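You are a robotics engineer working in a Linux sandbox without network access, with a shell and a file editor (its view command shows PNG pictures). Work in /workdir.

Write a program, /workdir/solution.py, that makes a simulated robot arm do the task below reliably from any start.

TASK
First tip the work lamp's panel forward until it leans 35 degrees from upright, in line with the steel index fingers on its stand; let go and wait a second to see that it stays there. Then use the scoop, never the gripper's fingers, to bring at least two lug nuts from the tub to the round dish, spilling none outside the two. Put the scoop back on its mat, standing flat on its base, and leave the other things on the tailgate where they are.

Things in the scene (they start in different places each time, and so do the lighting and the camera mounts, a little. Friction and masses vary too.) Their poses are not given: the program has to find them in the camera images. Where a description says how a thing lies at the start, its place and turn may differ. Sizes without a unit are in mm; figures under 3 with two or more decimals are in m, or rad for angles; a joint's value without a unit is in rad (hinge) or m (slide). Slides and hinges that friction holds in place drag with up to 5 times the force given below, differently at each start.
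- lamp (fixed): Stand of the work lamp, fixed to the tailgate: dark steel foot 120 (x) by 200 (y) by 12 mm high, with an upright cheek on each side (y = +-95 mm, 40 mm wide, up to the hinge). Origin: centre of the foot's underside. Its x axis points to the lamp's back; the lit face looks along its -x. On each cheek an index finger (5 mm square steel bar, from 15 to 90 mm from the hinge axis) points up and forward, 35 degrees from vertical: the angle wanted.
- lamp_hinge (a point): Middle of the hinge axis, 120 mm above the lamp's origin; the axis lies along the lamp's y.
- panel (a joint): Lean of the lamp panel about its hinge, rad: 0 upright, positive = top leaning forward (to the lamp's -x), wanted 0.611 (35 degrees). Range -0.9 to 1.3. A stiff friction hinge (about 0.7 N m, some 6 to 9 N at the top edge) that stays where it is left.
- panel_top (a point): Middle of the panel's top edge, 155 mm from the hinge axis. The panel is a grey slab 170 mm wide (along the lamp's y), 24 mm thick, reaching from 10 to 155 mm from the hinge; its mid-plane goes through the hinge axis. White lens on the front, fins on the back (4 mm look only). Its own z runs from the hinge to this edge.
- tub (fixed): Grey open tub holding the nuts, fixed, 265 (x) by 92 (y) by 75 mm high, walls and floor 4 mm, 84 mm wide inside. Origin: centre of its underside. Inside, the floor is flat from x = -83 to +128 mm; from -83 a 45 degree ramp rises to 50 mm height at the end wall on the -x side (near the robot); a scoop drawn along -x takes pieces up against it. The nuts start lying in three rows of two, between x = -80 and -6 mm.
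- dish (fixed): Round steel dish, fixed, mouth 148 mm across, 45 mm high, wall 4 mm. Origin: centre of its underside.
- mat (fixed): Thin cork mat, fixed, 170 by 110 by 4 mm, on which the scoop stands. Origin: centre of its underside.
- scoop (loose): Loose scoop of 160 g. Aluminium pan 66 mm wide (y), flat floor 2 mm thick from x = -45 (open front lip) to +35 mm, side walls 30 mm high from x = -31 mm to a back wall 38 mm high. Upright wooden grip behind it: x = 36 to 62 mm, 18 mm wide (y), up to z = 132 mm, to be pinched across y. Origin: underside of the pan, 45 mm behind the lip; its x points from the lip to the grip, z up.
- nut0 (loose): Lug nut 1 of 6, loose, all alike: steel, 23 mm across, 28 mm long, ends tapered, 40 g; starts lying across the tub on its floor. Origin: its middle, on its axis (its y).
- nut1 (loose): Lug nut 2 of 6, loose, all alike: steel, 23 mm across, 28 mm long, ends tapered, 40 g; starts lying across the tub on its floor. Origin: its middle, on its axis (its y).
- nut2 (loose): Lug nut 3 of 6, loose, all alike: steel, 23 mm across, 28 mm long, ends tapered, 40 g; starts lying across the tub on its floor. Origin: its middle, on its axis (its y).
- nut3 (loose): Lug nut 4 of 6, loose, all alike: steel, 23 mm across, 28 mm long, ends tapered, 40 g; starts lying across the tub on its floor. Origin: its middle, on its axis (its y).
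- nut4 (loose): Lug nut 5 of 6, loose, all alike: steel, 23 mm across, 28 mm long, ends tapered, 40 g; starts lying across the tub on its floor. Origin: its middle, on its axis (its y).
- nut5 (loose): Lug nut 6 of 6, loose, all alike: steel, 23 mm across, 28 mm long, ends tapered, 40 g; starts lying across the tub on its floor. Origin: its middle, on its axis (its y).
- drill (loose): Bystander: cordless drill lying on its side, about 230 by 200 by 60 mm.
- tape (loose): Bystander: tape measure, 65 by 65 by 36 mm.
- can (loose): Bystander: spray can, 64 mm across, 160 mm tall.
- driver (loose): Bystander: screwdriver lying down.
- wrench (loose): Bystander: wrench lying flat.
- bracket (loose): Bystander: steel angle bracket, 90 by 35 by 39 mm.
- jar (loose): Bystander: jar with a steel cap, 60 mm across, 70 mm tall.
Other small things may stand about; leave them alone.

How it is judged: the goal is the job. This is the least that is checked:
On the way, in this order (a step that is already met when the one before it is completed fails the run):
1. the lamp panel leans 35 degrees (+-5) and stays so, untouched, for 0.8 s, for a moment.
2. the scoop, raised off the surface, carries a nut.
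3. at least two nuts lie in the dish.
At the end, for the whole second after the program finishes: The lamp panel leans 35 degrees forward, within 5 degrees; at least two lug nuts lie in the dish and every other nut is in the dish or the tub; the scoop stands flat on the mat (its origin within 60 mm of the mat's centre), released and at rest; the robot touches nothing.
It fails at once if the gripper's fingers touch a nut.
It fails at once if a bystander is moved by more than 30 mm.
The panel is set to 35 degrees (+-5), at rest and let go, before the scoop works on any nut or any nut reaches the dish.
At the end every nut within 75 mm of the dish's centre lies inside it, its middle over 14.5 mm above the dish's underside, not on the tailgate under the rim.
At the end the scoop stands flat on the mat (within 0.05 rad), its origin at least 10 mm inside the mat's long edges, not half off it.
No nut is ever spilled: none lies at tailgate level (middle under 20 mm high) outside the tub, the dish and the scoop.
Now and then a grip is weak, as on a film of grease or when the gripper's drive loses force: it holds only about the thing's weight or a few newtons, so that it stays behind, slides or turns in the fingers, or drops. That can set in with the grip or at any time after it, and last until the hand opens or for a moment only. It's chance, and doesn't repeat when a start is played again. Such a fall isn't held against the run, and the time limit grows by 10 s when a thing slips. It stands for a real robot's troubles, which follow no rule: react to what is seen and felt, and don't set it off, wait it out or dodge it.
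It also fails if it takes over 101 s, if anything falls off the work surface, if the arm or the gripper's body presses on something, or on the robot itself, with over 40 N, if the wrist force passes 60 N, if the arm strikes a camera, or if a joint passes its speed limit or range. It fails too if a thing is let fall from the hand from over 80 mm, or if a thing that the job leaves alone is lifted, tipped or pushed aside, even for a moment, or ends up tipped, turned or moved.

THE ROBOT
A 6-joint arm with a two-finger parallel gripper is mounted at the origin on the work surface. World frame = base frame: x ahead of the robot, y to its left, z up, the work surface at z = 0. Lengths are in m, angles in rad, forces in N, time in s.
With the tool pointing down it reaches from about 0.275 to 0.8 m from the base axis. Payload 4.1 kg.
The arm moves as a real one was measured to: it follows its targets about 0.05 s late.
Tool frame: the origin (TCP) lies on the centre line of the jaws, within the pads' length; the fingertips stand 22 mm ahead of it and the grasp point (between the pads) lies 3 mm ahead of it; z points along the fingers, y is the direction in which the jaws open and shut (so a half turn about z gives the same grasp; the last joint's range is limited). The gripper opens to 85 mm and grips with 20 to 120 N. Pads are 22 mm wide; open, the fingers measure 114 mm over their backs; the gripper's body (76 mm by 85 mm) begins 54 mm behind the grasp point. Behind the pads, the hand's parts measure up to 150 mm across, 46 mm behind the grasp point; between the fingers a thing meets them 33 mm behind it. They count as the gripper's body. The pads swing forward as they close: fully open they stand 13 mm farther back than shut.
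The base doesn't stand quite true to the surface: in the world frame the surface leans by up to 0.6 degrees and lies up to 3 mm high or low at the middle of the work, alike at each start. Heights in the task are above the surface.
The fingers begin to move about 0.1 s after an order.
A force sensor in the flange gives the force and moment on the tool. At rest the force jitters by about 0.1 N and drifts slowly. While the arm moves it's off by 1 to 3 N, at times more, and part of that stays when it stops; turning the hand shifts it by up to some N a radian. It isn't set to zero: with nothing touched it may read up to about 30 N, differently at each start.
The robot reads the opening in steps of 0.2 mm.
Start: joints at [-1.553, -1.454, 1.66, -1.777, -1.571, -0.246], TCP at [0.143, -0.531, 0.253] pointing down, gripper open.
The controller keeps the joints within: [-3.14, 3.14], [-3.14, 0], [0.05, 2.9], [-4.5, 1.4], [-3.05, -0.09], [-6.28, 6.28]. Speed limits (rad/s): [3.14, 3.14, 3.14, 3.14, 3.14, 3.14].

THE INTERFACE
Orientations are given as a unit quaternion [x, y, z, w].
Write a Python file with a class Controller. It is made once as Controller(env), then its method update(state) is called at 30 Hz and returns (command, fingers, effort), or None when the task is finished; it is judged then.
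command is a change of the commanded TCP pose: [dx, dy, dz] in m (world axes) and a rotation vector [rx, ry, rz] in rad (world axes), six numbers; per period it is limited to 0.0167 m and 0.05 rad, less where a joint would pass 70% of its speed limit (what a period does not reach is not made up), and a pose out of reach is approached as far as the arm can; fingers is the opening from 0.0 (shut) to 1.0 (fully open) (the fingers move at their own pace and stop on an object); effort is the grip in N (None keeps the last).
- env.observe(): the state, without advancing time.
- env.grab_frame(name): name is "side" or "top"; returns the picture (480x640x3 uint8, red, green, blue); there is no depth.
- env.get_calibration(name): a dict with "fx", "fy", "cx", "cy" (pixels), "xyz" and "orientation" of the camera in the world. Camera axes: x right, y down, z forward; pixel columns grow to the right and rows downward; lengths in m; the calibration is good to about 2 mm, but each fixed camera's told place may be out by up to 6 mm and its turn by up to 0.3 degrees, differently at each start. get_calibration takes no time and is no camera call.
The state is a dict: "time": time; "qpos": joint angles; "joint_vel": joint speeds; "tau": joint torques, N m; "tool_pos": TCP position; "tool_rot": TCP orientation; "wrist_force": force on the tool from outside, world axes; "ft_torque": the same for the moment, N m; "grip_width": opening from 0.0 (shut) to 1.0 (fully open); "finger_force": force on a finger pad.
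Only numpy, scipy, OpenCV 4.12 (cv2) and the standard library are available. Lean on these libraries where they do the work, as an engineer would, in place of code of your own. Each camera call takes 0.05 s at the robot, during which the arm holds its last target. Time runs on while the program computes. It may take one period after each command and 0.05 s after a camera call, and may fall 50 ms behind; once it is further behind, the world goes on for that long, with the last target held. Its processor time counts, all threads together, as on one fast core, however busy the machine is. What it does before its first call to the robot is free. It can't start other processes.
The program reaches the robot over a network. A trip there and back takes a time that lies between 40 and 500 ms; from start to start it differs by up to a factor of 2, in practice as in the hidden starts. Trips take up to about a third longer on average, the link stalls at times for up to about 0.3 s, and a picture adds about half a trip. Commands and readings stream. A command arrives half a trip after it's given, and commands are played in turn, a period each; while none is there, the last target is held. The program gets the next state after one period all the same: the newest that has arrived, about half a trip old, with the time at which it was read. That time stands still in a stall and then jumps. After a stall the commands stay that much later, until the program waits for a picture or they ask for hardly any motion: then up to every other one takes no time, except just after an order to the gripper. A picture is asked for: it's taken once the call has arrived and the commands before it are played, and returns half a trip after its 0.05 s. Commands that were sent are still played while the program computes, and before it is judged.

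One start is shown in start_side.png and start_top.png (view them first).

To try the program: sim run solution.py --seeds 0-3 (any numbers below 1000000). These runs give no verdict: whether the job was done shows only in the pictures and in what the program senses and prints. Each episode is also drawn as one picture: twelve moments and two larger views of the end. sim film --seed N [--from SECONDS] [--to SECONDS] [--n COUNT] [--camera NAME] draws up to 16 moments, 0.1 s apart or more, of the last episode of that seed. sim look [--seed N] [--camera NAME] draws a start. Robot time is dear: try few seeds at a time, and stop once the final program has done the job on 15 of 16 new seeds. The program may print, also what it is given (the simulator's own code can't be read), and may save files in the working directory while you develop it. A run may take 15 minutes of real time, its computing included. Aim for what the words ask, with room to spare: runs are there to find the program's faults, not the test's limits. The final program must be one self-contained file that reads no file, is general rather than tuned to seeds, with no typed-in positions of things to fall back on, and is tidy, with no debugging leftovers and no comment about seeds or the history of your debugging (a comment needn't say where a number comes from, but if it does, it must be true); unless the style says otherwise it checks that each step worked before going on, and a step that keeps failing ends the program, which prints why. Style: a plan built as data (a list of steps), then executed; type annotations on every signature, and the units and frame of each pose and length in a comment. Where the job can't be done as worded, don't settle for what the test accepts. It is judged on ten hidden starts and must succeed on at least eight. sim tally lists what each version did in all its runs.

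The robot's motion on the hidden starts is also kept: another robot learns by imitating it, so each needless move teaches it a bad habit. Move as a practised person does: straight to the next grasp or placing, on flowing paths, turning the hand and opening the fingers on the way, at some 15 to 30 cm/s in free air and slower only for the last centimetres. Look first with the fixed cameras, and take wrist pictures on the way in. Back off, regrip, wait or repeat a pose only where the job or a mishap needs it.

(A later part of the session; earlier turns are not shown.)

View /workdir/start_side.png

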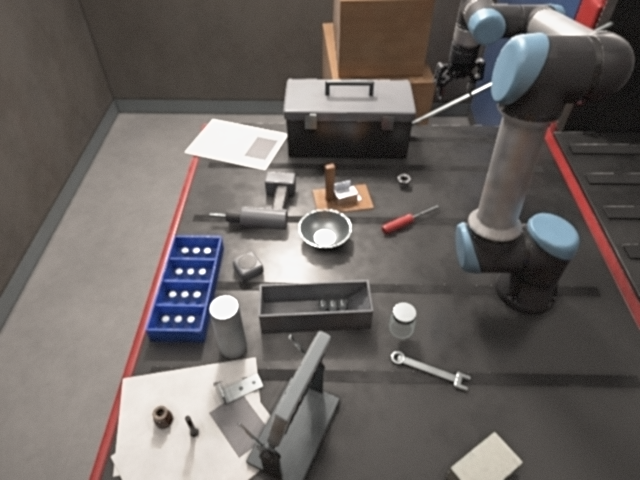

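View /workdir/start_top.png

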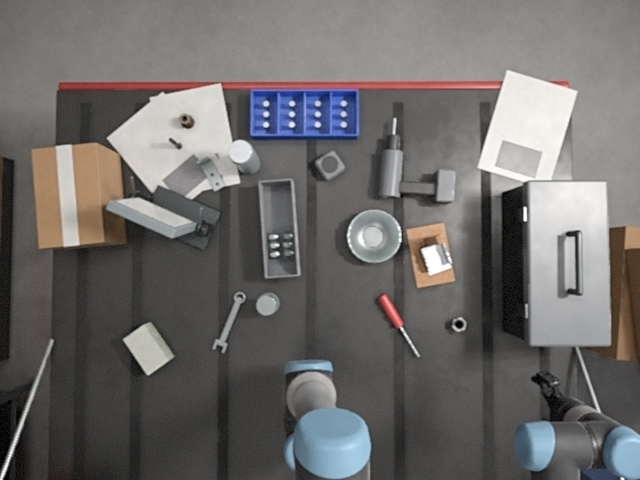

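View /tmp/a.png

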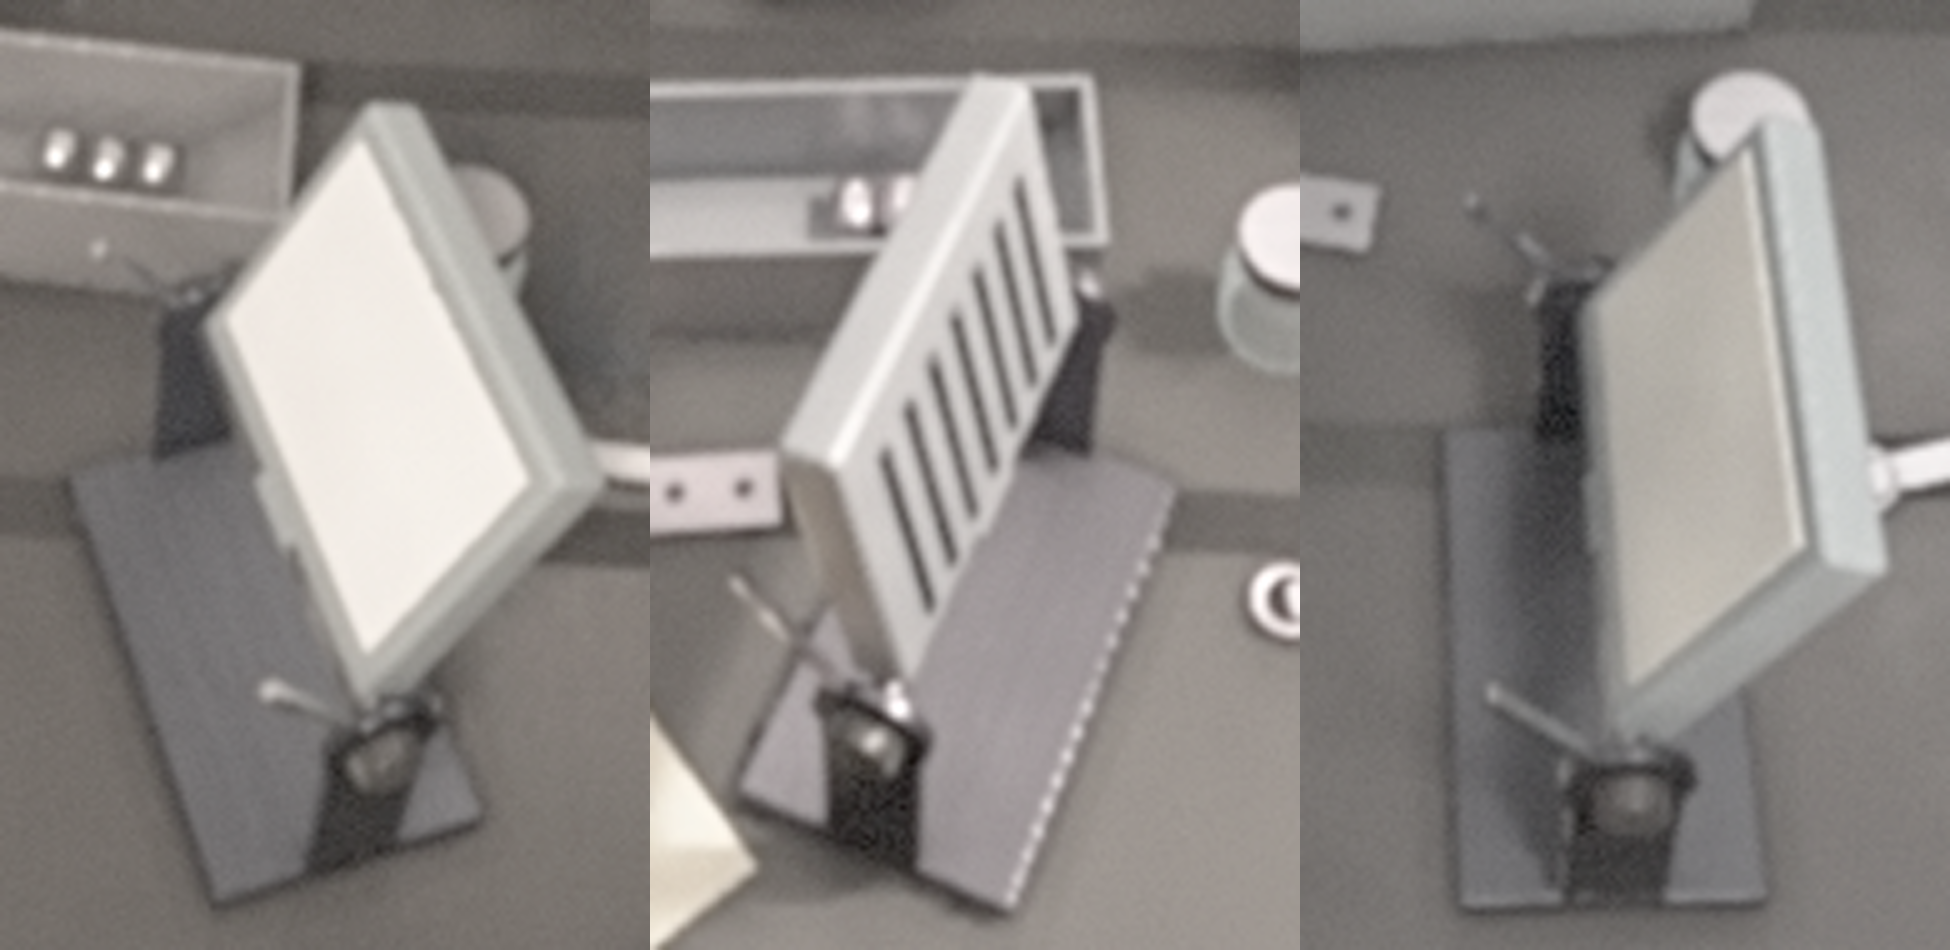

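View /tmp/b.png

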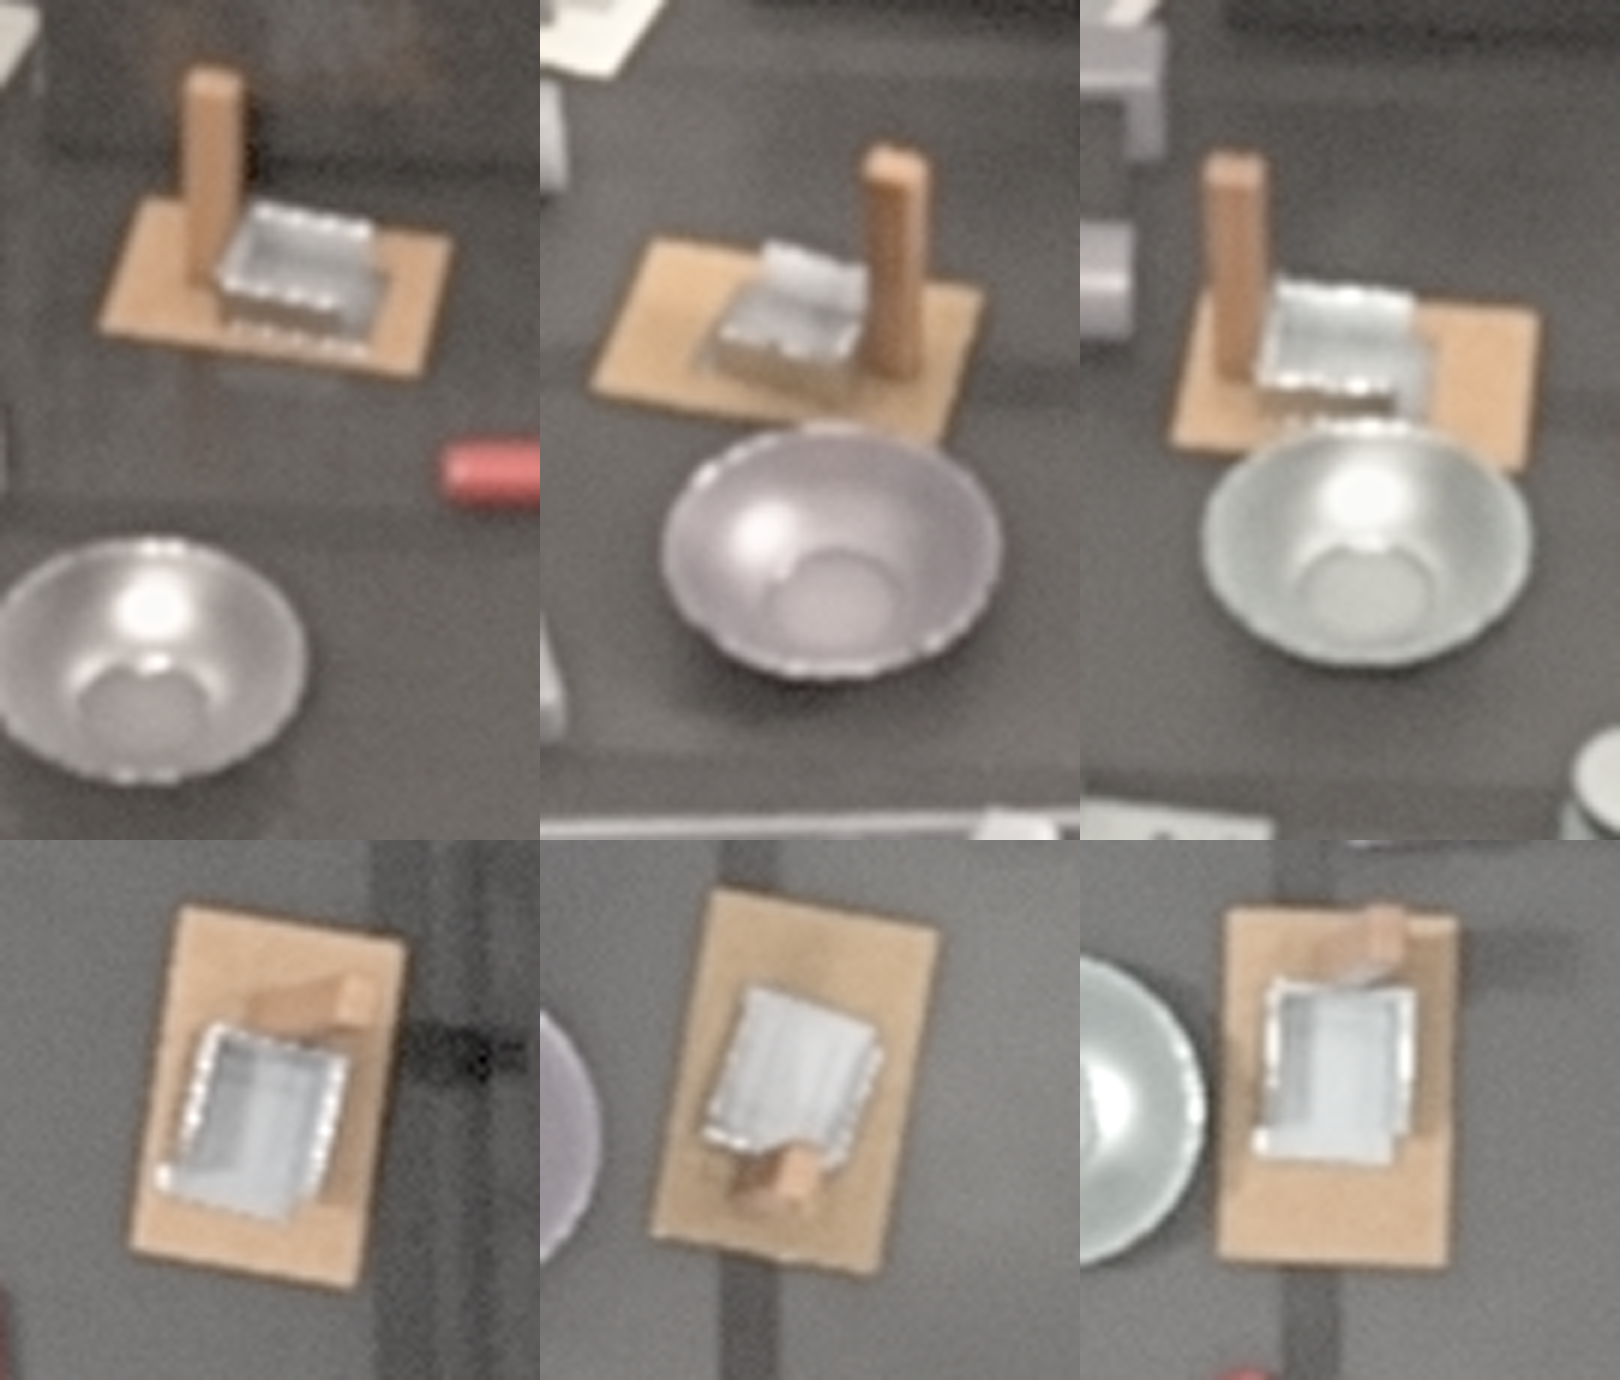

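```bash
mkdir -p /workdir/dev; cd /workdir/dev; cat > p0_head.py <<'E'
from __future__ import annotations

from collections import deque
from collections.abc import Callable, Generator, Sequence
from dataclasses import dataclass, field, replace
from typing import Any

import cv2
import numpy as np
from scipy.interpolate import PchipInterpolator
from scipy.ndimage import gaussian_filter1d
from scipy.spatial.transform import Rotation

cv2.setNumThreads(1)

Array = np.ndarray
E
cat > p1_geom.py <<'E'

# ----------------------------------------------------------------------------- poses
# A pose is a 4x4 matrix that maps a body's frame into the world frame (m) unless noted.

UP = np.array([0.0, 0.0, 1.0])


def pose(xyz: Sequence[float] = (0, 0, 0), yaw: float = 0.0, pitch: float = 0.0) -> Array:
    """Pose at xyz (m), turned by yaw about z and then by pitch about its own y (rad)."""
    cy, sy, cp, sp = np.cos(yaw), np.sin(yaw), np.cos(pitch), np.sin(pitch)
    return np.array([[cy * cp, -sy, cy * sp, xyz[0]], [sy * cp, cy, sy * sp, xyz[1]],
                     [-sp, 0.0, cp, xyz[2]], [0.0, 0.0, 0.0, 1.0]])


def rigid(xyz: Sequence[float], rotation: Array) -> Array:
    """Pose from a position (m) and a rotation matrix."""
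    result = np.eye(4)
    result[:3, :3], result[:3, 3] = rotation, xyz
    return result


def nudge(twist: Array) -> Array:
    """Pose from a shift (m) and a rotation vector (rad), six numbers."""
    return rigid(twist[:3], cv2.Rodrigues(np.asarray(twist[3:], float))[0])


def inverse(frame: Array) -> Array:
    return rigid(-frame[:3, :3].T @ frame[:3, 3], frame[:3, :3].T)


def apply(frame: Array, points: Array | Sequence[float]) -> Array:
    """Points (m) given in `frame`, expressed in that frame's parent."""
    return np.asarray(points) @ frame[:3, :3].T + frame[:3, 3]


def yaw_of(frame: Array) -> float:
    """Heading (rad) of a frame, read from its y axis so that pitch does not matter."""
    return float(np.arctan2(-frame[0, 1], frame[1, 1]))


def wrap(angle: float, period: float = 2 * np.pi) -> float:
    return (angle + period / 2) % period - period / 2


def tilt_of(frame: Array) -> float:
    """Angle (rad) between a frame's z axis and the vertical."""
    return float(np.arccos(np.clip(frame[2, 2], -1.0, 1.0)))


# The tailgate in the world frame: height (m) under the robot's base, and its slopes along x and y.
SURFACE = np.array([0.0, 0.0, 0.0])


def on_surface(x: float, y: float, yaw: float, height: float = 0.0) -> Array:
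    """Pose of a thing standing `height` (m) above the tailgate at world x, y (m)."""
    z = SURFACE[0] + SURFACE[1] * x + SURFACE[2] * y + height
    lean = np.array([[1.0, 0.0, -SURFACE[1]], [0.0, 1.0, -SURFACE[2]], [SURFACE[1], SURFACE[2], 1.0]])
    return rigid((x, y, z), lean) @ pose(yaw=yaw)
E
cat > p2_vision.py <<'E'

# ----------------------------------------------------------------------------- pictures

STEP, RIDGE, WARM = 0, 1, 2  # what an edge looks like: brightness step, thin bright line, colour step


class View:
    """One picture with its camera. `camera` is the camera's pose in the world."""

    def __init__(self, picture: Array, calibration: dict[str, Any], correction: Array) -> None:
        self.focal = np.array([calibration["fx"], calibration["fy"]])  # px
        self.centre = np.array([calibration["cx"], calibration["cy"]])  # px
        self.told = rigid(calibration["xyz"], Rotation.from_quat(calibration["orientation"]).as_matrix())
        self.camera = self.told @ nudge(correction)
        rgb = cv2.GaussianBlur(picture.astype(np.float32), (0, 0), 0.6)
        red, green, blue = cv2.split(rgb)
        total = red + green + blue + 30.0
        self.light = np.log(total)
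        self.warmth = 3.0 * (red - blue) / total  # high on cork and wood, near zero on grey
        self.redness = 3.0 * (red - 2.0 * green + blue) / total  # high on red plastic only

    def project(self, points: Array, camera: Array | None = None) -> Array:
        """Pixels of world points (m)."""
        camera = self.camera if camera is None else camera
        local = (points - camera[:3, 3]) @ camera[:3, :3]
        return local[..., :2] / local[..., 2:] * self.focal + self.centre

    def sample(self, image: Array, pixels: Array) -> Array:
        """Image values at a 2-D array of sub-pixel places."""
        return cv2.remap(image, pixels.astype(np.float32), None, cv2.INTER_LINEAR,
                         borderMode=cv2.BORDER_REPLICATE)

    def wood(self) -> Array:
        """Mask of the pixels coloured like cork or wood."""
        warmth = self.warmth - np.median(self.warmth[::8, ::8])
        return (warmth > 0.22) & (self.redness < 0.6 * warmth)


# ----------------------------------------------------------------------------- edge models

@dataclass
class Part:
    """A rigid piece of a thing, in its own frame (m): sampled edges and the boxes that hide them."""
    rows: list[Array] = field(default_factory=list)  # point, tangent, two face normals, look
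    boxes: list[Array] = field(default_factory=list)  # low and high corner

    def line(self, start: Sequence[float], end: Sequence[float], look: int,
             faces: Sequence[Sequence[float]] = ((0, 0, 0), (0, 0, 0)), spacing: float = 0.009) -> Part:
        start, span = np.array(start, float), np.subtract(end, start)
        length = np.linalg.norm(span)
        count = max(2, round(length / spacing))
        self.rows += [np.r_[start + span * (i + 0.5) / count, span / length, *faces, look]
                      for i in range(count)]
        return self

    def loop(self, corners: Sequence[Sequence[float]], look: int, face: Sequence[float] = (0, 0, 0),
             spacing: float = 0.009) -> Part:
        for start, end in zip(corners, [*corners[1:], corners[0]]):
            self.line(start, end, look, (face, face), spacing)
        return self

    def ring(self, radius: float, z: float, count: int) -> Part:
        for angle in np.arange(count) * 2 * np.pi / count:
            c, s = np.cos(angle), np.sin(angle)
            self.rows.append(np.r_[radius * c, radius * s, z, -s, c, np.zeros(7), STEP])
        return self

    def box(self, low: Sequence[float], high: Sequence[float], look: int | None = STEP,
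            spacing: float = 0.009, least: float = 0.015, bevel: float = 0.0) -> Part:
        """A solid box; with a look, its edges longer than `least` are sampled, set in by `bevel`."""
        corners = np.array([low, high], float)
        self.boxes.append(corners)
        for along in range(3):
            if look is None or high[along] - low[along] < least:
                continue
            a, b = (along + 1) % 3, (along + 2) % 3
            for i, j in ((0, 0), (0, 1), (1, 0), (1, 1)):
                faces = np.eye(3)[a] * (2 * i - 1), np.eye(3)[b] * (2 * j - 1)
                ends = corners.copy()
                ends[:, a], ends[:, b] = corners[i, a], corners[j, b]
                self.line(*(ends - bevel * (faces[0] + faces[1])), look, faces, spacing)
        return self

    def __post_init__(self) -> None:
        self._table: Array | None = None

    @property
    def table(self) -> Array:
        if self._table is None:
            self._table = np.array(self.rows).reshape(-1, 13)
        return self._table


def rectangle(half_x: float, half_y: float, z: float) -> list[tuple[float, float, float]]:
    return [(-half_x, -half_y, z), (half_x, -half_y, z), (half_x, half_y, z), (-half_x, half_y, z)]


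# Sizes of the things, m, each in its own frame.
HINGE_HEIGHT, PANEL_REACH, PANEL_HALF_THICK, PANEL_HALF_WIDTH = 0.120, 0.155, 0.012, 0.085
LEAN_WANTED = np.radians(35.0)
TUB_HALF_LENGTH, TUB_HALF_WIDTH, TUB_HEIGHT, TUB_WALL, RAMP_FOOT = 0.1325, 0.046, 0.075, 0.004, -0.083
DISH_RADIUS, DISH_HEIGHT = 0.074, 0.045
MAT_HALF_LENGTH, MAT_HALF_WIDTH, MAT_THICK = 0.085, 0.055, 0.004
LIP_X, PAN_BACK, PAN_HALF_WIDTH = -0.045, 0.035, 0.033
GRIP_LOW, GRIP_HIGH = (0.036, -0.009, 0.0), (0.062, 0.009, 0.132)


def stand_part() -> Part:
    part = Part().loop(rectangle(0.060, 0.100, 0.012), STEP, spacing=0.012)
    index = np.array([-np.sin(LEAN_WANTED), 0.0, np.cos(LEAN_WANTED)])
    for y in (-0.095, 0.095):
        part.box((-0.020, y - 0.004, 0.012), (0.020, y + 0.004, HINGE_HEIGHT), None)
        for x in (-0.020, 0.020):
            part.line((x, y, 0.015), (x, y, 0.100), STEP, spacing=0.012)
        hinge = np.array([0.0, y, HINGE_HEIGHT])
        part.line(hinge + 0.030 * index, hinge + 0.090 * index, RIDGE)
    return part


def panel_part() -> Part:
    part = Part().box((-PANEL_HALF_THICK, -PANEL_HALF_WIDTH, 0.010),
                      (PANEL_HALF_THICK, PANEL_HALF_WIDTH, PANEL_REACH), bevel=0.001)
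    lens = [(-0.0135, y, z) for y, z in ((-0.075, 0.020), (0.075, 0.020), (0.075, 0.145), (-0.075, 0.145))]
    return part.loop(lens, STEP, face=(-1, 0, 0), spacing=0.014)


def scoop_part() -> Part:
    part = Part().box(GRIP_LOW, GRIP_HIGH, WARM, spacing=0.005, bevel=0.0007)
    part.box((LIP_X, -PAN_HALF_WIDTH, 0.0), (PAN_BACK, PAN_HALF_WIDTH, 0.002), None)
    part.loop([(x, y * PAN_HALF_WIDTH, 0.001) for x, y in ((LIP_X, -1), (PAN_BACK, -1), (PAN_BACK, 1), (LIP_X, 1))],
              WARM, spacing=0.005)
    part.box((PAN_BACK - 0.002, -PAN_HALF_WIDTH, 0.0), (PAN_BACK, PAN_HALF_WIDTH, 0.038), None)
    part.line((PAN_BACK, -PAN_HALF_WIDTH, 0.038), (PAN_BACK, PAN_HALF_WIDTH, 0.038), WARM, spacing=0.005)
    for y in (-PAN_HALF_WIDTH, PAN_HALF_WIDTH):
        part.box((-0.031, y - 0.001, 0.0), (PAN_BACK, y + 0.001, 0.030), None)
        part.line((-0.031, y, 0.030), (PAN_BACK, y, 0.030), WARM, spacing=0.005)
        part.line((-0.031, y, 0.004), (-0.031, y, 0.030), WARM, spacing=0.005)
    return part


STAND, PANEL, SCOOP = stand_part(), panel_part(), scoop_part()
TUB = (Part().loop(rectangle(TUB_HALF_LENGTH - TUB_WALL / 2, TUB_HALF_WIDTH - TUB_WALL / 2, TUB_HEIGHT), RIDGE, spacing=0.007)
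       .box((-TUB_HALF_LENGTH, -TUB_HALF_WIDTH, 0.0), (TUB_HALF_LENGTH, TUB_HALF_WIDTH, TUB_HEIGHT), None))
DISH = Part().ring(DISH_RADIUS + 0.001, DISH_HEIGHT - 0.001, 56)
MAT = Part().loop(rectangle(MAT_HALF_LENGTH, MAT_HALF_WIDTH, MAT_THICK - 0.001), WARM, spacing=0.007)

Placed = list[tuple[Part, Array]]  # parts with their poses in the world
Model = Callable[[Array], Placed]  # places a thing's parts for given parameters


def panel_pose(lamp: Array, lean: float) -> Array:
    """World pose of the panel (origin on the hinge axis) for the lamp's pose and a lean (rad)."""
    return lamp @ pose((0.0, 0.0, HINGE_HEIGHT), pitch=-lean)


# The parameters of these models are world x, y (m), yaw (rad) and, for the lamp, the lean (rad).
def lamp_model(p: Array) -> Placed:
    lamp = on_surface(*p[:3])
    return [(STAND, lamp), (PANEL, panel_pose(lamp, p[3]))]


def tub_model(p: Array) -> Placed:
    return [(TUB, on_surface(*p))]


def dish_model(p: Array) -> Placed:
    return [(DISH, on_surface(*p, 0.0))]


def mat_model(p: Array) -> Placed:
    return [(MAT, on_surface(*p))]


def standing_scoop_model(p: Array) -> Placed:
    return [(SCOOP, on_surface(*p, MAT_THICK))]


def world_points(placed: Placed) -> Array:
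    return np.vstack([apply(frame, part.table[:, :3]) for part, frame in placed])


def hidden(points: Array, eye: Array, solids: Placed) -> Array:
    """Which world points (m) a box of the solids hides from the eye (world, m)."""
    result = np.zeros(len(points), bool)
    for part, frame in solids:
        if not part.boxes:
            continue
        back = inverse(frame)
        local = apply(back, points)
        rays = apply(back, eye) - local
        rays /= np.linalg.norm(rays, axis=1, keepdims=True)
        hits = (np.array(part.boxes)[:, :, None] - local) / (rays + 1e-9)  # box, corner, point, axis
        enter, leave = hits.min(1).max(-1), hits.max(1).min(-1)
        result |= (leave > np.maximum(enter, 0.0) + 0.0015).any(0) & (leave > 0.005).any(0)
    return result


@dataclass
class Match:
    """The visible edge samples of a thing in one view and where the picture puts them (px)."""
    index: Array
    normal: Array
    target: Array
    strength: Array  # 0 to 1
    miss: Array


def match(view: View, placed: Placed, reach: float, others: Placed) -> Match:
    """Looks along each visible sample's normal, up to `reach` px, for the edge it stands for."""
    table = np.vstack([part.table for part, _ in placed])
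    points = world_points(placed)
    tangent, face_a, face_b = (np.vstack([part.table[:, k:k + 3] @ frame[:3, :3].T for part, frame in placed])
                               for k in (3, 6, 9))
    eye = view.camera[:3, 3]
    facing = ((face_a * (eye - points)).sum(1) >= 0) | ((face_b * (eye - points)).sum(1) >= 0)
    pixels = view.project(points)
    inside = ((pixels > 3) & (pixels < np.array(view.light.shape[::-1]) - 4)).all(1)
    index = np.flatnonzero(facing & inside)
    index = index[~hidden(points[index], eye, placed + others)]
    if len(index) == 0:
        return Match(index, np.zeros((0, 2)), np.zeros((0, 2)), np.zeros(0), np.zeros(0))
    pixels, look = pixels[index], table[index, 12:]
    along = view.project(points[index] + 0.001 * tangent[index]) - pixels
    along /= np.linalg.norm(along, axis=1, keepdims=True)
    normal = along[:, ::-1] * (1, -1)
    offsets = np.arange(-reach - 2.0, reach + 2.01, 0.5)
    places = pixels[:, None] + offsets[:, None] * normal[:, None]
    light, warmth = (sum(view.sample(image, places + k * along[:, None]) for k in (-1.0, 0.0, 1.0)) / 3
                     for image in (view.light, view.warmth))
    step = np.abs(light[:, 5:-1] - light[:, 1:-5])
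    ridge = np.maximum(light[:, 3:-3] - (light[:, 6:] + light[:, :-6]) / 2, 0.0) * 2
    warm = np.abs(warmth[:, 5:-1] - warmth[:, 1:-5])
    response = np.where(look == STEP, step, np.where(look == RIDGE, ridge, warm))
    before, here, after = response[:, :-2], response[:, 1:-1], response[:, 2:]
    offsets = offsets[4:-4]
    strength = np.where((here >= before) & (here > after), here ** 2 / (here ** 2 + 0.08 ** 2), 0.0)
    best = (strength * np.exp(-(offsets / reach) ** 2)).argmax(1)
    a, b, c, strength = (values[np.arange(len(best)), best] for values in (before, here, after, strength))
    miss = offsets[best] + np.clip(0.25 * (c - a) / (2 * b - a - c + 1e-9), -0.25, 0.25)
    return Match(index, normal, pixels + miss[:, None] * normal, strength, miss)


def support(views: Sequence[View], placed: Placed, others: Placed = [], slack: float = 1.0) -> float:
    """Share (0 to 1) of the visible edge samples that lie on an edge, within about `slack` px."""
    found = [match(view, placed, 2.0 * slack, others) for view in views]
    return sum((m.strength * np.exp(-0.5 * (m.miss / slack) ** 2)).sum() for m in found) / (
        1 + sum(len(m.index) for m in found))


def normal_equations(view: View, model: Model, p: Array, reach: float, others: Placed) -> tuple[Array, Array]:
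    """Robust Gauss-Newton terms for the model's parameters followed by six of the camera."""
    placed = model(p)
    found = match(view, placed, reach, others)
    points = world_points(placed)[found.index]
    moved = [view.project(world_points(model(p + d))[found.index]) for d in 1e-5 * np.eye(len(p))]
    moved += [view.project(points, view.camera @ nudge(d)) for d in 1e-5 * np.eye(6)]
    jacobian = ((np.array(moved) - view.project(points)) * found.normal).sum(-1) / 1e-5
    weighted = jacobian * found.strength / (1 + (found.miss / (0.35 * reach)) ** 2)
    return weighted @ jacobian.T, weighted @ found.miss


def fit(views: Sequence[View], model: Model, start: Array, reaches: Sequence[float] = (5, 4, 3, 2, 2),
        others: Placed = [], damping: Array | float = 1e3) -> Array:
    """Model parameters that put its edges on those of the pictures."""
    p, n = np.array(start, float), len(start)
    for reach in reaches:
        terms = [normal_equations(view, model, p, reach, others) for view in views]
        p += np.linalg.solve(sum(h[:n, :n] for h, _ in terms) + damping * np.eye(n), sum(g[:n] for _, g in terms))
    return p


# Spread of the errors in a camera's told place (m) and turn (rad), and of an edge's place (px).
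CAMERA_SPREAD, EDGE_SPREAD = np.repeat([0.003, 0.0022], 3), 1.0


def fit_scene(views: Sequence[View], things: list[tuple[Model, Array]]) -> tuple[list[Array], Array]:
    """Fits all things and both cameras' errors together; returns the parameters and those errors."""
    ends = np.cumsum([0] + [len(p) for _, p in things])
    x = np.concatenate([p for _, p in things] + [np.zeros(6 * len(views))])
    prior = np.r_[np.zeros(ends[-1]), np.tile((EDGE_SPREAD / CAMERA_SPREAD) ** 2, len(views))]
    for reach in (4, 3, 2.5, 2, 2):
        hessian, gradient = np.diag(prior + 1e2), -prior * x
        placed = [model(x[a:b]) for (model, _), a, b in zip(things, ends, ends[1:])]
        for i, (model, _) in enumerate(things):
            others = [item for j, parts in enumerate(placed) if j != i for item in parts]
            for k, view in enumerate(views):
                h, g = normal_equations(view, model, x[ends[i]:ends[i + 1]], reach, others)
                index = np.r_[ends[i]:ends[i + 1], ends[-1] + 6 * k + np.arange(6)]
                hessian[np.ix_(index, index)] += h
                gradient[index] += g
        x += np.linalg.solve(hessian, gradient)
        corrections = x[ends[-1]:].reshape(-1, 6)
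        for view, correction in zip(views, corrections):
            view.camera = view.told @ nudge(correction)
    return [x[a:b] for a, b in zip(ends, ends[1:])], corrections


# ----------------------------------------------------------------------------- searching the tailgate

class Search:
    """Slides outlines of level edges over the arm's reach, in pictures rectified to each edge's height."""
    CELL, MARGIN, TURNS = 0.004, 50, 12  # m, cells, edge directions
    LOW, HIGH = np.array([0.27, -0.55]), np.array([0.80, 0.55])  # world x, y (m)

    def __init__(self, views: Sequence[View]) -> None:
        self.views = views
        self.size = np.round((self.HIGH - self.LOW) / self.CELL).astype(int)
        cells = np.indices(self.size + 2 * self.MARGIN).transpose(1, 2, 0)
        self.grid = self.LOW + (cells - self.MARGIN) * self.CELL
        self.planes: dict[tuple[int, int], Array] = {}

    def plane(self, level: int, look: int) -> Array:
        """Edge evidence per direction and cell, at a height of `level` cells."""
        if (level, look) not in self.planes:
            corners = self.grid[[0, 0, -1, -1], [0, -1, -1, 0]]
            rows, columns = self.grid.shape[:2]
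            cells = np.float32([[0, 0], [columns - 1, 0], [columns - 1, rows - 1], [0, rows - 1]])
            total = np.zeros((self.TURNS, rows, columns), np.int16)
            for view in self.views:
                pixels = view.project(np.array([on_surface(x, y, 0.0, level * self.CELL)[:3, 3] for x, y in corners]))
                image = cv2.warpPerspective(view.warmth if look == WARM else view.light,
                                            cv2.getPerspectiveTransform(cells, np.float32(pixels)), (columns, rows),
                                            flags=cv2.INTER_LINEAR | cv2.WARP_INVERSE_MAP, borderMode=cv2.BORDER_REPLICATE)
                size, angle = cv2.cartToPolar(cv2.Sobel(image, -1, 0, 1), cv2.Sobel(image, -1, 1, 0))
                strength = (40 * size ** 2 / (size ** 2 + 0.4 ** 2)).astype(np.uint8)
                sector = (angle * (4 * self.TURNS / np.pi) + 0.5).astype(np.uint8)
                for k in range(self.TURNS):
                    agrees = np.abs(wrap(np.arange(256) - 4 * k, 4 * self.TURNS)) <= 4
                    evidence = strength * cv2.LUT(sector, agrees.astype(np.uint8))
                    total[k] += cv2.dilate(evidence, np.ones((3, 3), np.uint8)) // 2 + evidence // 2
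            self.planes[level, look] = total
        return self.planes[level, look]

    def votes(self, part: Part, frame: Array) -> Array:
        """Evidence for the part, held at `frame` relative to a point of the tailgate, for every such point."""
        points, tangents = apply(frame, part.table[:, :3]), part.table[:, 3:6] @ frame[:3, :3].T
        cells = np.round(points / self.CELL).astype(int)
        cells[:, 2] -= cells[:, 2] % 2 * (cells[:, 2] > 25)
        turns = np.round(np.arctan2(tangents[:, 0], -tangents[:, 1]) * self.TURNS / np.pi).astype(int) % self.TURNS
        total = np.zeros(self.size, np.int16)
        for (i, j, level), turn, look in zip((cells + (self.MARGIN, self.MARGIN, 0)).tolist(), turns, part.table[:, 12]):
            total += self.plane(level, int(look))[turn, i:i + self.size[0], j:j + self.size[1]]
        return total

    def peaks(self, maps: list[tuple[Array, tuple[float, ...]]], count: int, apart: float = 0.02) -> list[Array]:
        """Best world x, y (m) with the further parameters of their maps, at least `apart` (m) from each other."""
        stack = np.array([votes for votes, _ in maps])
        best, result = stack.max(0), []
        for _ in range(count):
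            i, j = np.unravel_index(best.argmax(), best.shape)
            result.append(np.r_[self.LOW + np.array([i, j]) * self.CELL, maps[stack[:, i, j].argmax()][1]])
            cv2.circle(best, (int(j), int(i)), round(apart / self.CELL), 0, -1)
        return result


def best_fit(views: Sequence[View], model: Model, starts: Sequence[Array], others: Placed = []) -> Array:
    fits = [fit(views, model, start, (5, 3, 2.5), others) for start in starts]
    return max(fits, key=lambda p: support(views, model(p), others, slack=1.5))


def find_lamp(search: Search) -> Array:
    foot = Part().loop(rectangle(0.060, 0.100, 0.012), STEP, spacing=0.028)
    slab = Part()
    for x in (-PANEL_HALF_THICK, PANEL_HALF_THICK):
        slab.line((x, -PANEL_HALF_WIDTH, PANEL_REACH), (x, PANEL_HALF_WIDTH, PANEL_REACH), STEP, spacing=0.019)
    for y in (-PANEL_HALF_WIDTH, PANEL_HALF_WIDTH):
        slab.line((-0.008, y, PANEL_REACH), (0.008, y, PANEL_REACH), STEP)
    maps = []
    for yaw in np.radians(np.arange(90, 270, 6)):
        base = search.votes(foot, pose(yaw=yaw))
        maps += [(base + search.votes(slab, panel_pose(pose(yaw=yaw), lean)), (yaw, lean))
                 for lean in np.arange(-0.7, 0.71, 0.07)]
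    lamp = best_fit(search.views, lamp_model, search.peaks(maps, 8))
    turned = lamp * (1, 1, 1, -1) + (0, 0, np.pi, 0)
    return max(lamp, turned, key=lambda p: support(search.views, lamp_model(p), slack=1.5))


def find_tub(search: Search) -> Array:
    rim = Part().loop(rectangle(TUB_HALF_LENGTH, TUB_HALF_WIDTH, TUB_HEIGHT), STEP, spacing=0.018)
    maps = [(search.votes(rim, pose(yaw=yaw)), (yaw,)) for yaw in np.radians(np.arange(-90, 90, 3))]
    return best_fit(search.views, tub_model, search.peaks(maps, 5))


def find_dish(search: Search) -> Array:
    return best_fit(search.views, dish_model, search.peaks([(search.votes(DISH, pose()), ())], 3))


def find_mat(search: Search) -> Array:
    outline = Part().loop(rectangle(MAT_HALF_LENGTH, MAT_HALF_WIDTH, MAT_THICK), WARM, spacing=0.02)
    maps = [(search.votes(outline, pose(yaw=yaw)), (yaw,)) for yaw in np.radians(np.arange(-90, 90, 5))]
    return best_fit(search.views, mat_model, search.peaks(maps, 3))
E
cat > tv.py <<'E'
import sys,json,time
exec(''.join(open(f'/workdir/dev/{f}').read() for f in ('p0_head.py','p1_geom.py','p2_vision.py')))
def load(s):
    d=json.load(open(f'/workdir/data/{s}.json'))
    ims=[cv2.imread(f'/workdir/data/{s}_{n}.png') for n in ('top','side')]
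    return ims,[View(im[...,::-1],d[n],np.zeros(6)) for im,n in zip(ims,('top','side'))]
def draw(im,v,placeds,S=3,box=None):
    im=cv2.resize(im,None,fx=S,fy=S,interpolation=cv2.INTER_CUBIC)
    for pl in placeds:
        m=match(v,pl,2,[x for q in placeds if q is not pl for x in q])
        for p,s,ms in zip(v.project(world_points(pl)[m.index]),m.strength,m.miss):
            cv2.circle(im,tuple(np.round((p+.5)*S-.5).astype(int)),1,(0,255,0) if s>.4 and abs(ms)<1 else (0,0,255),-1)
    if box is not None: im=im[box[1]*S:box[3]*S,box[0]*S:box[2]*S]
    return im
E
cat > t1.py <<'E'
exec(open('tv.py').read())
np.set_printoptions(precision=3,suppress=True,linewidth=200)
out=[]
for s in range(24):
    ims,vs=load(s); t=time.process_time()
    se=Search(vs); th=[(lamp_model,find_lamp(se))]; t1=time.process_time()-t
    th+=[(tub_model,find_tub(se)),(dish_model,find_dish(se)),(mat_model,find_mat(se))]
    ps,c=fit_scene(vs,th); pl=[m(p) for (m,_),p in zip(th,ps)]
    l=ps[0]
    print(s,'%.2f %.2f'%(t1,time.process_time()-t),*ps,np.array([support(vs,p) for p in pl]),'%.2f'%(support(vs,pl[0],slack=1.5)-support(vs,lamp_model(l*(1,1,1,-1)+(0,0,np.pi,0)),slack=1.5)))
    out.append((draw(ims[0],vs[0],pl,2,(90,130,490,350)),draw(ims[1],vs[1],pl,2,(220,160,470,480))))
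cv2.imwrite('/tmp/a.png',np.vstack([np.hstack([o[0] for o in out[r*2:r*2+2]]) for r in range(3)]))
cv2.imwrite('/tmp/b.png',np.vstack([np.hstack([o[1] for o in out[r*4:r*4+4]]) for r in range(2)]))
E
OPENBLAS_NUM_THREADS=1 python3 t1.py
```

View /tmp/a.png

View /tmp/b.png

```text
0 0.58 0.84 [0.523 0.284 3.168 0.033] [ 0.609 -0.164  0.015] [0.531 0.051] [ 0.565 -0.356  0.147] [0.575 0.875 0.911 0.484] 0.03
1 0.44 0.69 [ 0.577  0.264  3.04  -0.351] [ 0.557 -0.108  0.017] [0.481 0.04 ] [ 0.445 -0.286 -0.135] [0.661 0.859 0.887 0.565] 0.01
2 0.44 0.68 [ 0.413  0.317  3.488 -0.407] [ 0.534  0.089 -0.082] [ 0.57 -0.11] [ 0.525 -0.435 -0.157] [0.65  0.915 0.935 0.496] -0.01
3 0.47 0.71 [ 0.471  0.255  3.009 -0.527] [ 0.534 -0.135  0.093] [0.55  0.056] [ 0.419 -0.32  -0.094] [0.59  0.86  0.933 0.522] 0.01
4 0.46 0.70 [ 0.527  0.325  3.262 -0.115] [ 0.474 -0.124  0.146] [0.415 0.093] [ 0.519 -0.296  0.183] [0.648 0.875 0.946 0.494] 0.03
5 0.46 0.70 [ 0.573  0.326  3.357 -0.04 ] [ 0.523 -0.126  0.138] [0.524 0.051] [ 0.54  -0.385 -0.203] [0.647 0.903 0.931 0.471] 0.03
6 0.44 0.67 [ 0.496  0.313  5.909 -0.18 ] [0.575 0.125 0.072] [ 0.574 -0.095] [ 0.611 -0.276 -0.185] [0.542 0.88  0.873 0.466] -0.06
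7 0.42 0.65 [0.627 0.254 3.098 0.112] [0.544 0.022 0.174] [ 0.51  -0.148] [ 0.546 -0.316 -0.031] [0.672 0.863 0.878 0.428] 0.08
8 0.41 0.65 [0.471 0.368 3.652 0.1  ] [ 0.493  0.126 -0.161] [ 0.579 -0.07 ] [ 0.529 -0.393 -0.097] [0.626 0.921 0.886 0.494] 0.06
9 0.43 0.67 [0.627 0.315 6.052 0.043] [ 0.498  0.1   -0.189] [ 0.554 -0.171] [ 0.526 -0.313 -0.085] [0.554 0.867 0.872 0.425] -0.05
10 0.44 0.68 [ 0.533  0.264  2.543 -0.187] [ 0.564 -0.209 -0.031] [ 0.529 -0.01 ] [ 0.525 -0.383 -0.139] [0.648 0.804 0.927 0.43 ] 0.04
11 0.47 0.73 [ 0.456  0.267  2.987 -0.491] [0.545 0.059 0.181] [ 0.556 -0.262] [ 0.408 -0.428  0.071] [0.592 0.843 0.737 0.501] 0.02
12 0.48 0.73 [ 0.573  0.271  3.11  -0.134] [ 0.59  -0.047  0.189] [0.446 0.093] [ 0.445 -0.342 -0.024] [0.553 0.882 0.875 0.463] 0.08
13 0.48 0.74 [0.378 0.348 3.159 0.076] [ 0.632  0.141 -0.058] [ 0.544 -0.117] [ 0.564 -0.257 -0.044] [0.565 0.862 0.86  0.445] 0.02
14 0.46 0.73 [0.579 0.379 6.679 0.091] [ 0.481  0.123 -0.012] [ 0.509 -0.185] [ 0.467 -0.366 -0.108] [0.593 0.923 0.884 0.531] 0.01
15 0.40 0.61 [ 0.602  0.334  2.625 -0.152] [ 0.492  0.09  -0.018] [ 0.552 -0.077] [ 0.485 -0.357 -0.057] [0.618 0.921 0.839 0.43 ] 0.04
16 0.44 0.67 [ 0.546  0.298  2.885 -0.412] [ 0.605  0.021 -0.169] [ 0.443 -0.109] [ 0.396 -0.33   0.027] [0.604 0.853 0.752 0.41 ] 0.01
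17 0.42 0.63 [ 0.44   0.344  3.188 -0.399] [ 0.493 -0.016  0.095] [ 0.391 -0.19 ] [ 0.521 -0.294  0.033] [0.577 0.904 0.87  0.463] 0.02
18 0.40 0.62 [0.378 0.372 2.706 0.166] [ 0.559  0.138 -0.011] [ 0.462 -0.055] [ 0.423 -0.338  0.097] [0.671 0.938 0.91  0.444] 0.08
19 0.49 0.77 [ 0.473 -0.537  1.572 -0.749] [ 0.526 -0.065 -0.075] [ 0.458 -0.207] [ 0.572 -0.336 -0.023] [0.516 0.92  0.795 0.382] 0.02
20 0.50 0.73 [ 0.489  0.35   3.241 -0.27 ] [0.589 0.028 0.078] [ 0.452 -0.174] [ 0.394 -0.405  0.128] [0.743 0.933 0.854 0.456] 0.03
21 0.53 0.80 [0.396 0.305 6.432 0.53 ] [ 0.559 -0.213  0.081] [0.571 0.109] [ 0.474 -0.403  0.133] [0.619 0.746 0.745 0.516] 0.03
22 0.46 0.70 [ 0.48   0.391  2.999 -0.238] [ 0.544  0.092 -0.18 ] [ 0.585 -0.109] [ 0.511 -0.424 -0.031] [0.638 0.904 0.899 0.534] 0.04
23 0.43 0.67 [ 0.518  0.362  2.894 -0.018] [0.498 0.087 0.198] [ 0.538 -0.061] [ 0.535 -0.357 -0.151] [0.618 0.941 0.889 0.523] 0.02
```

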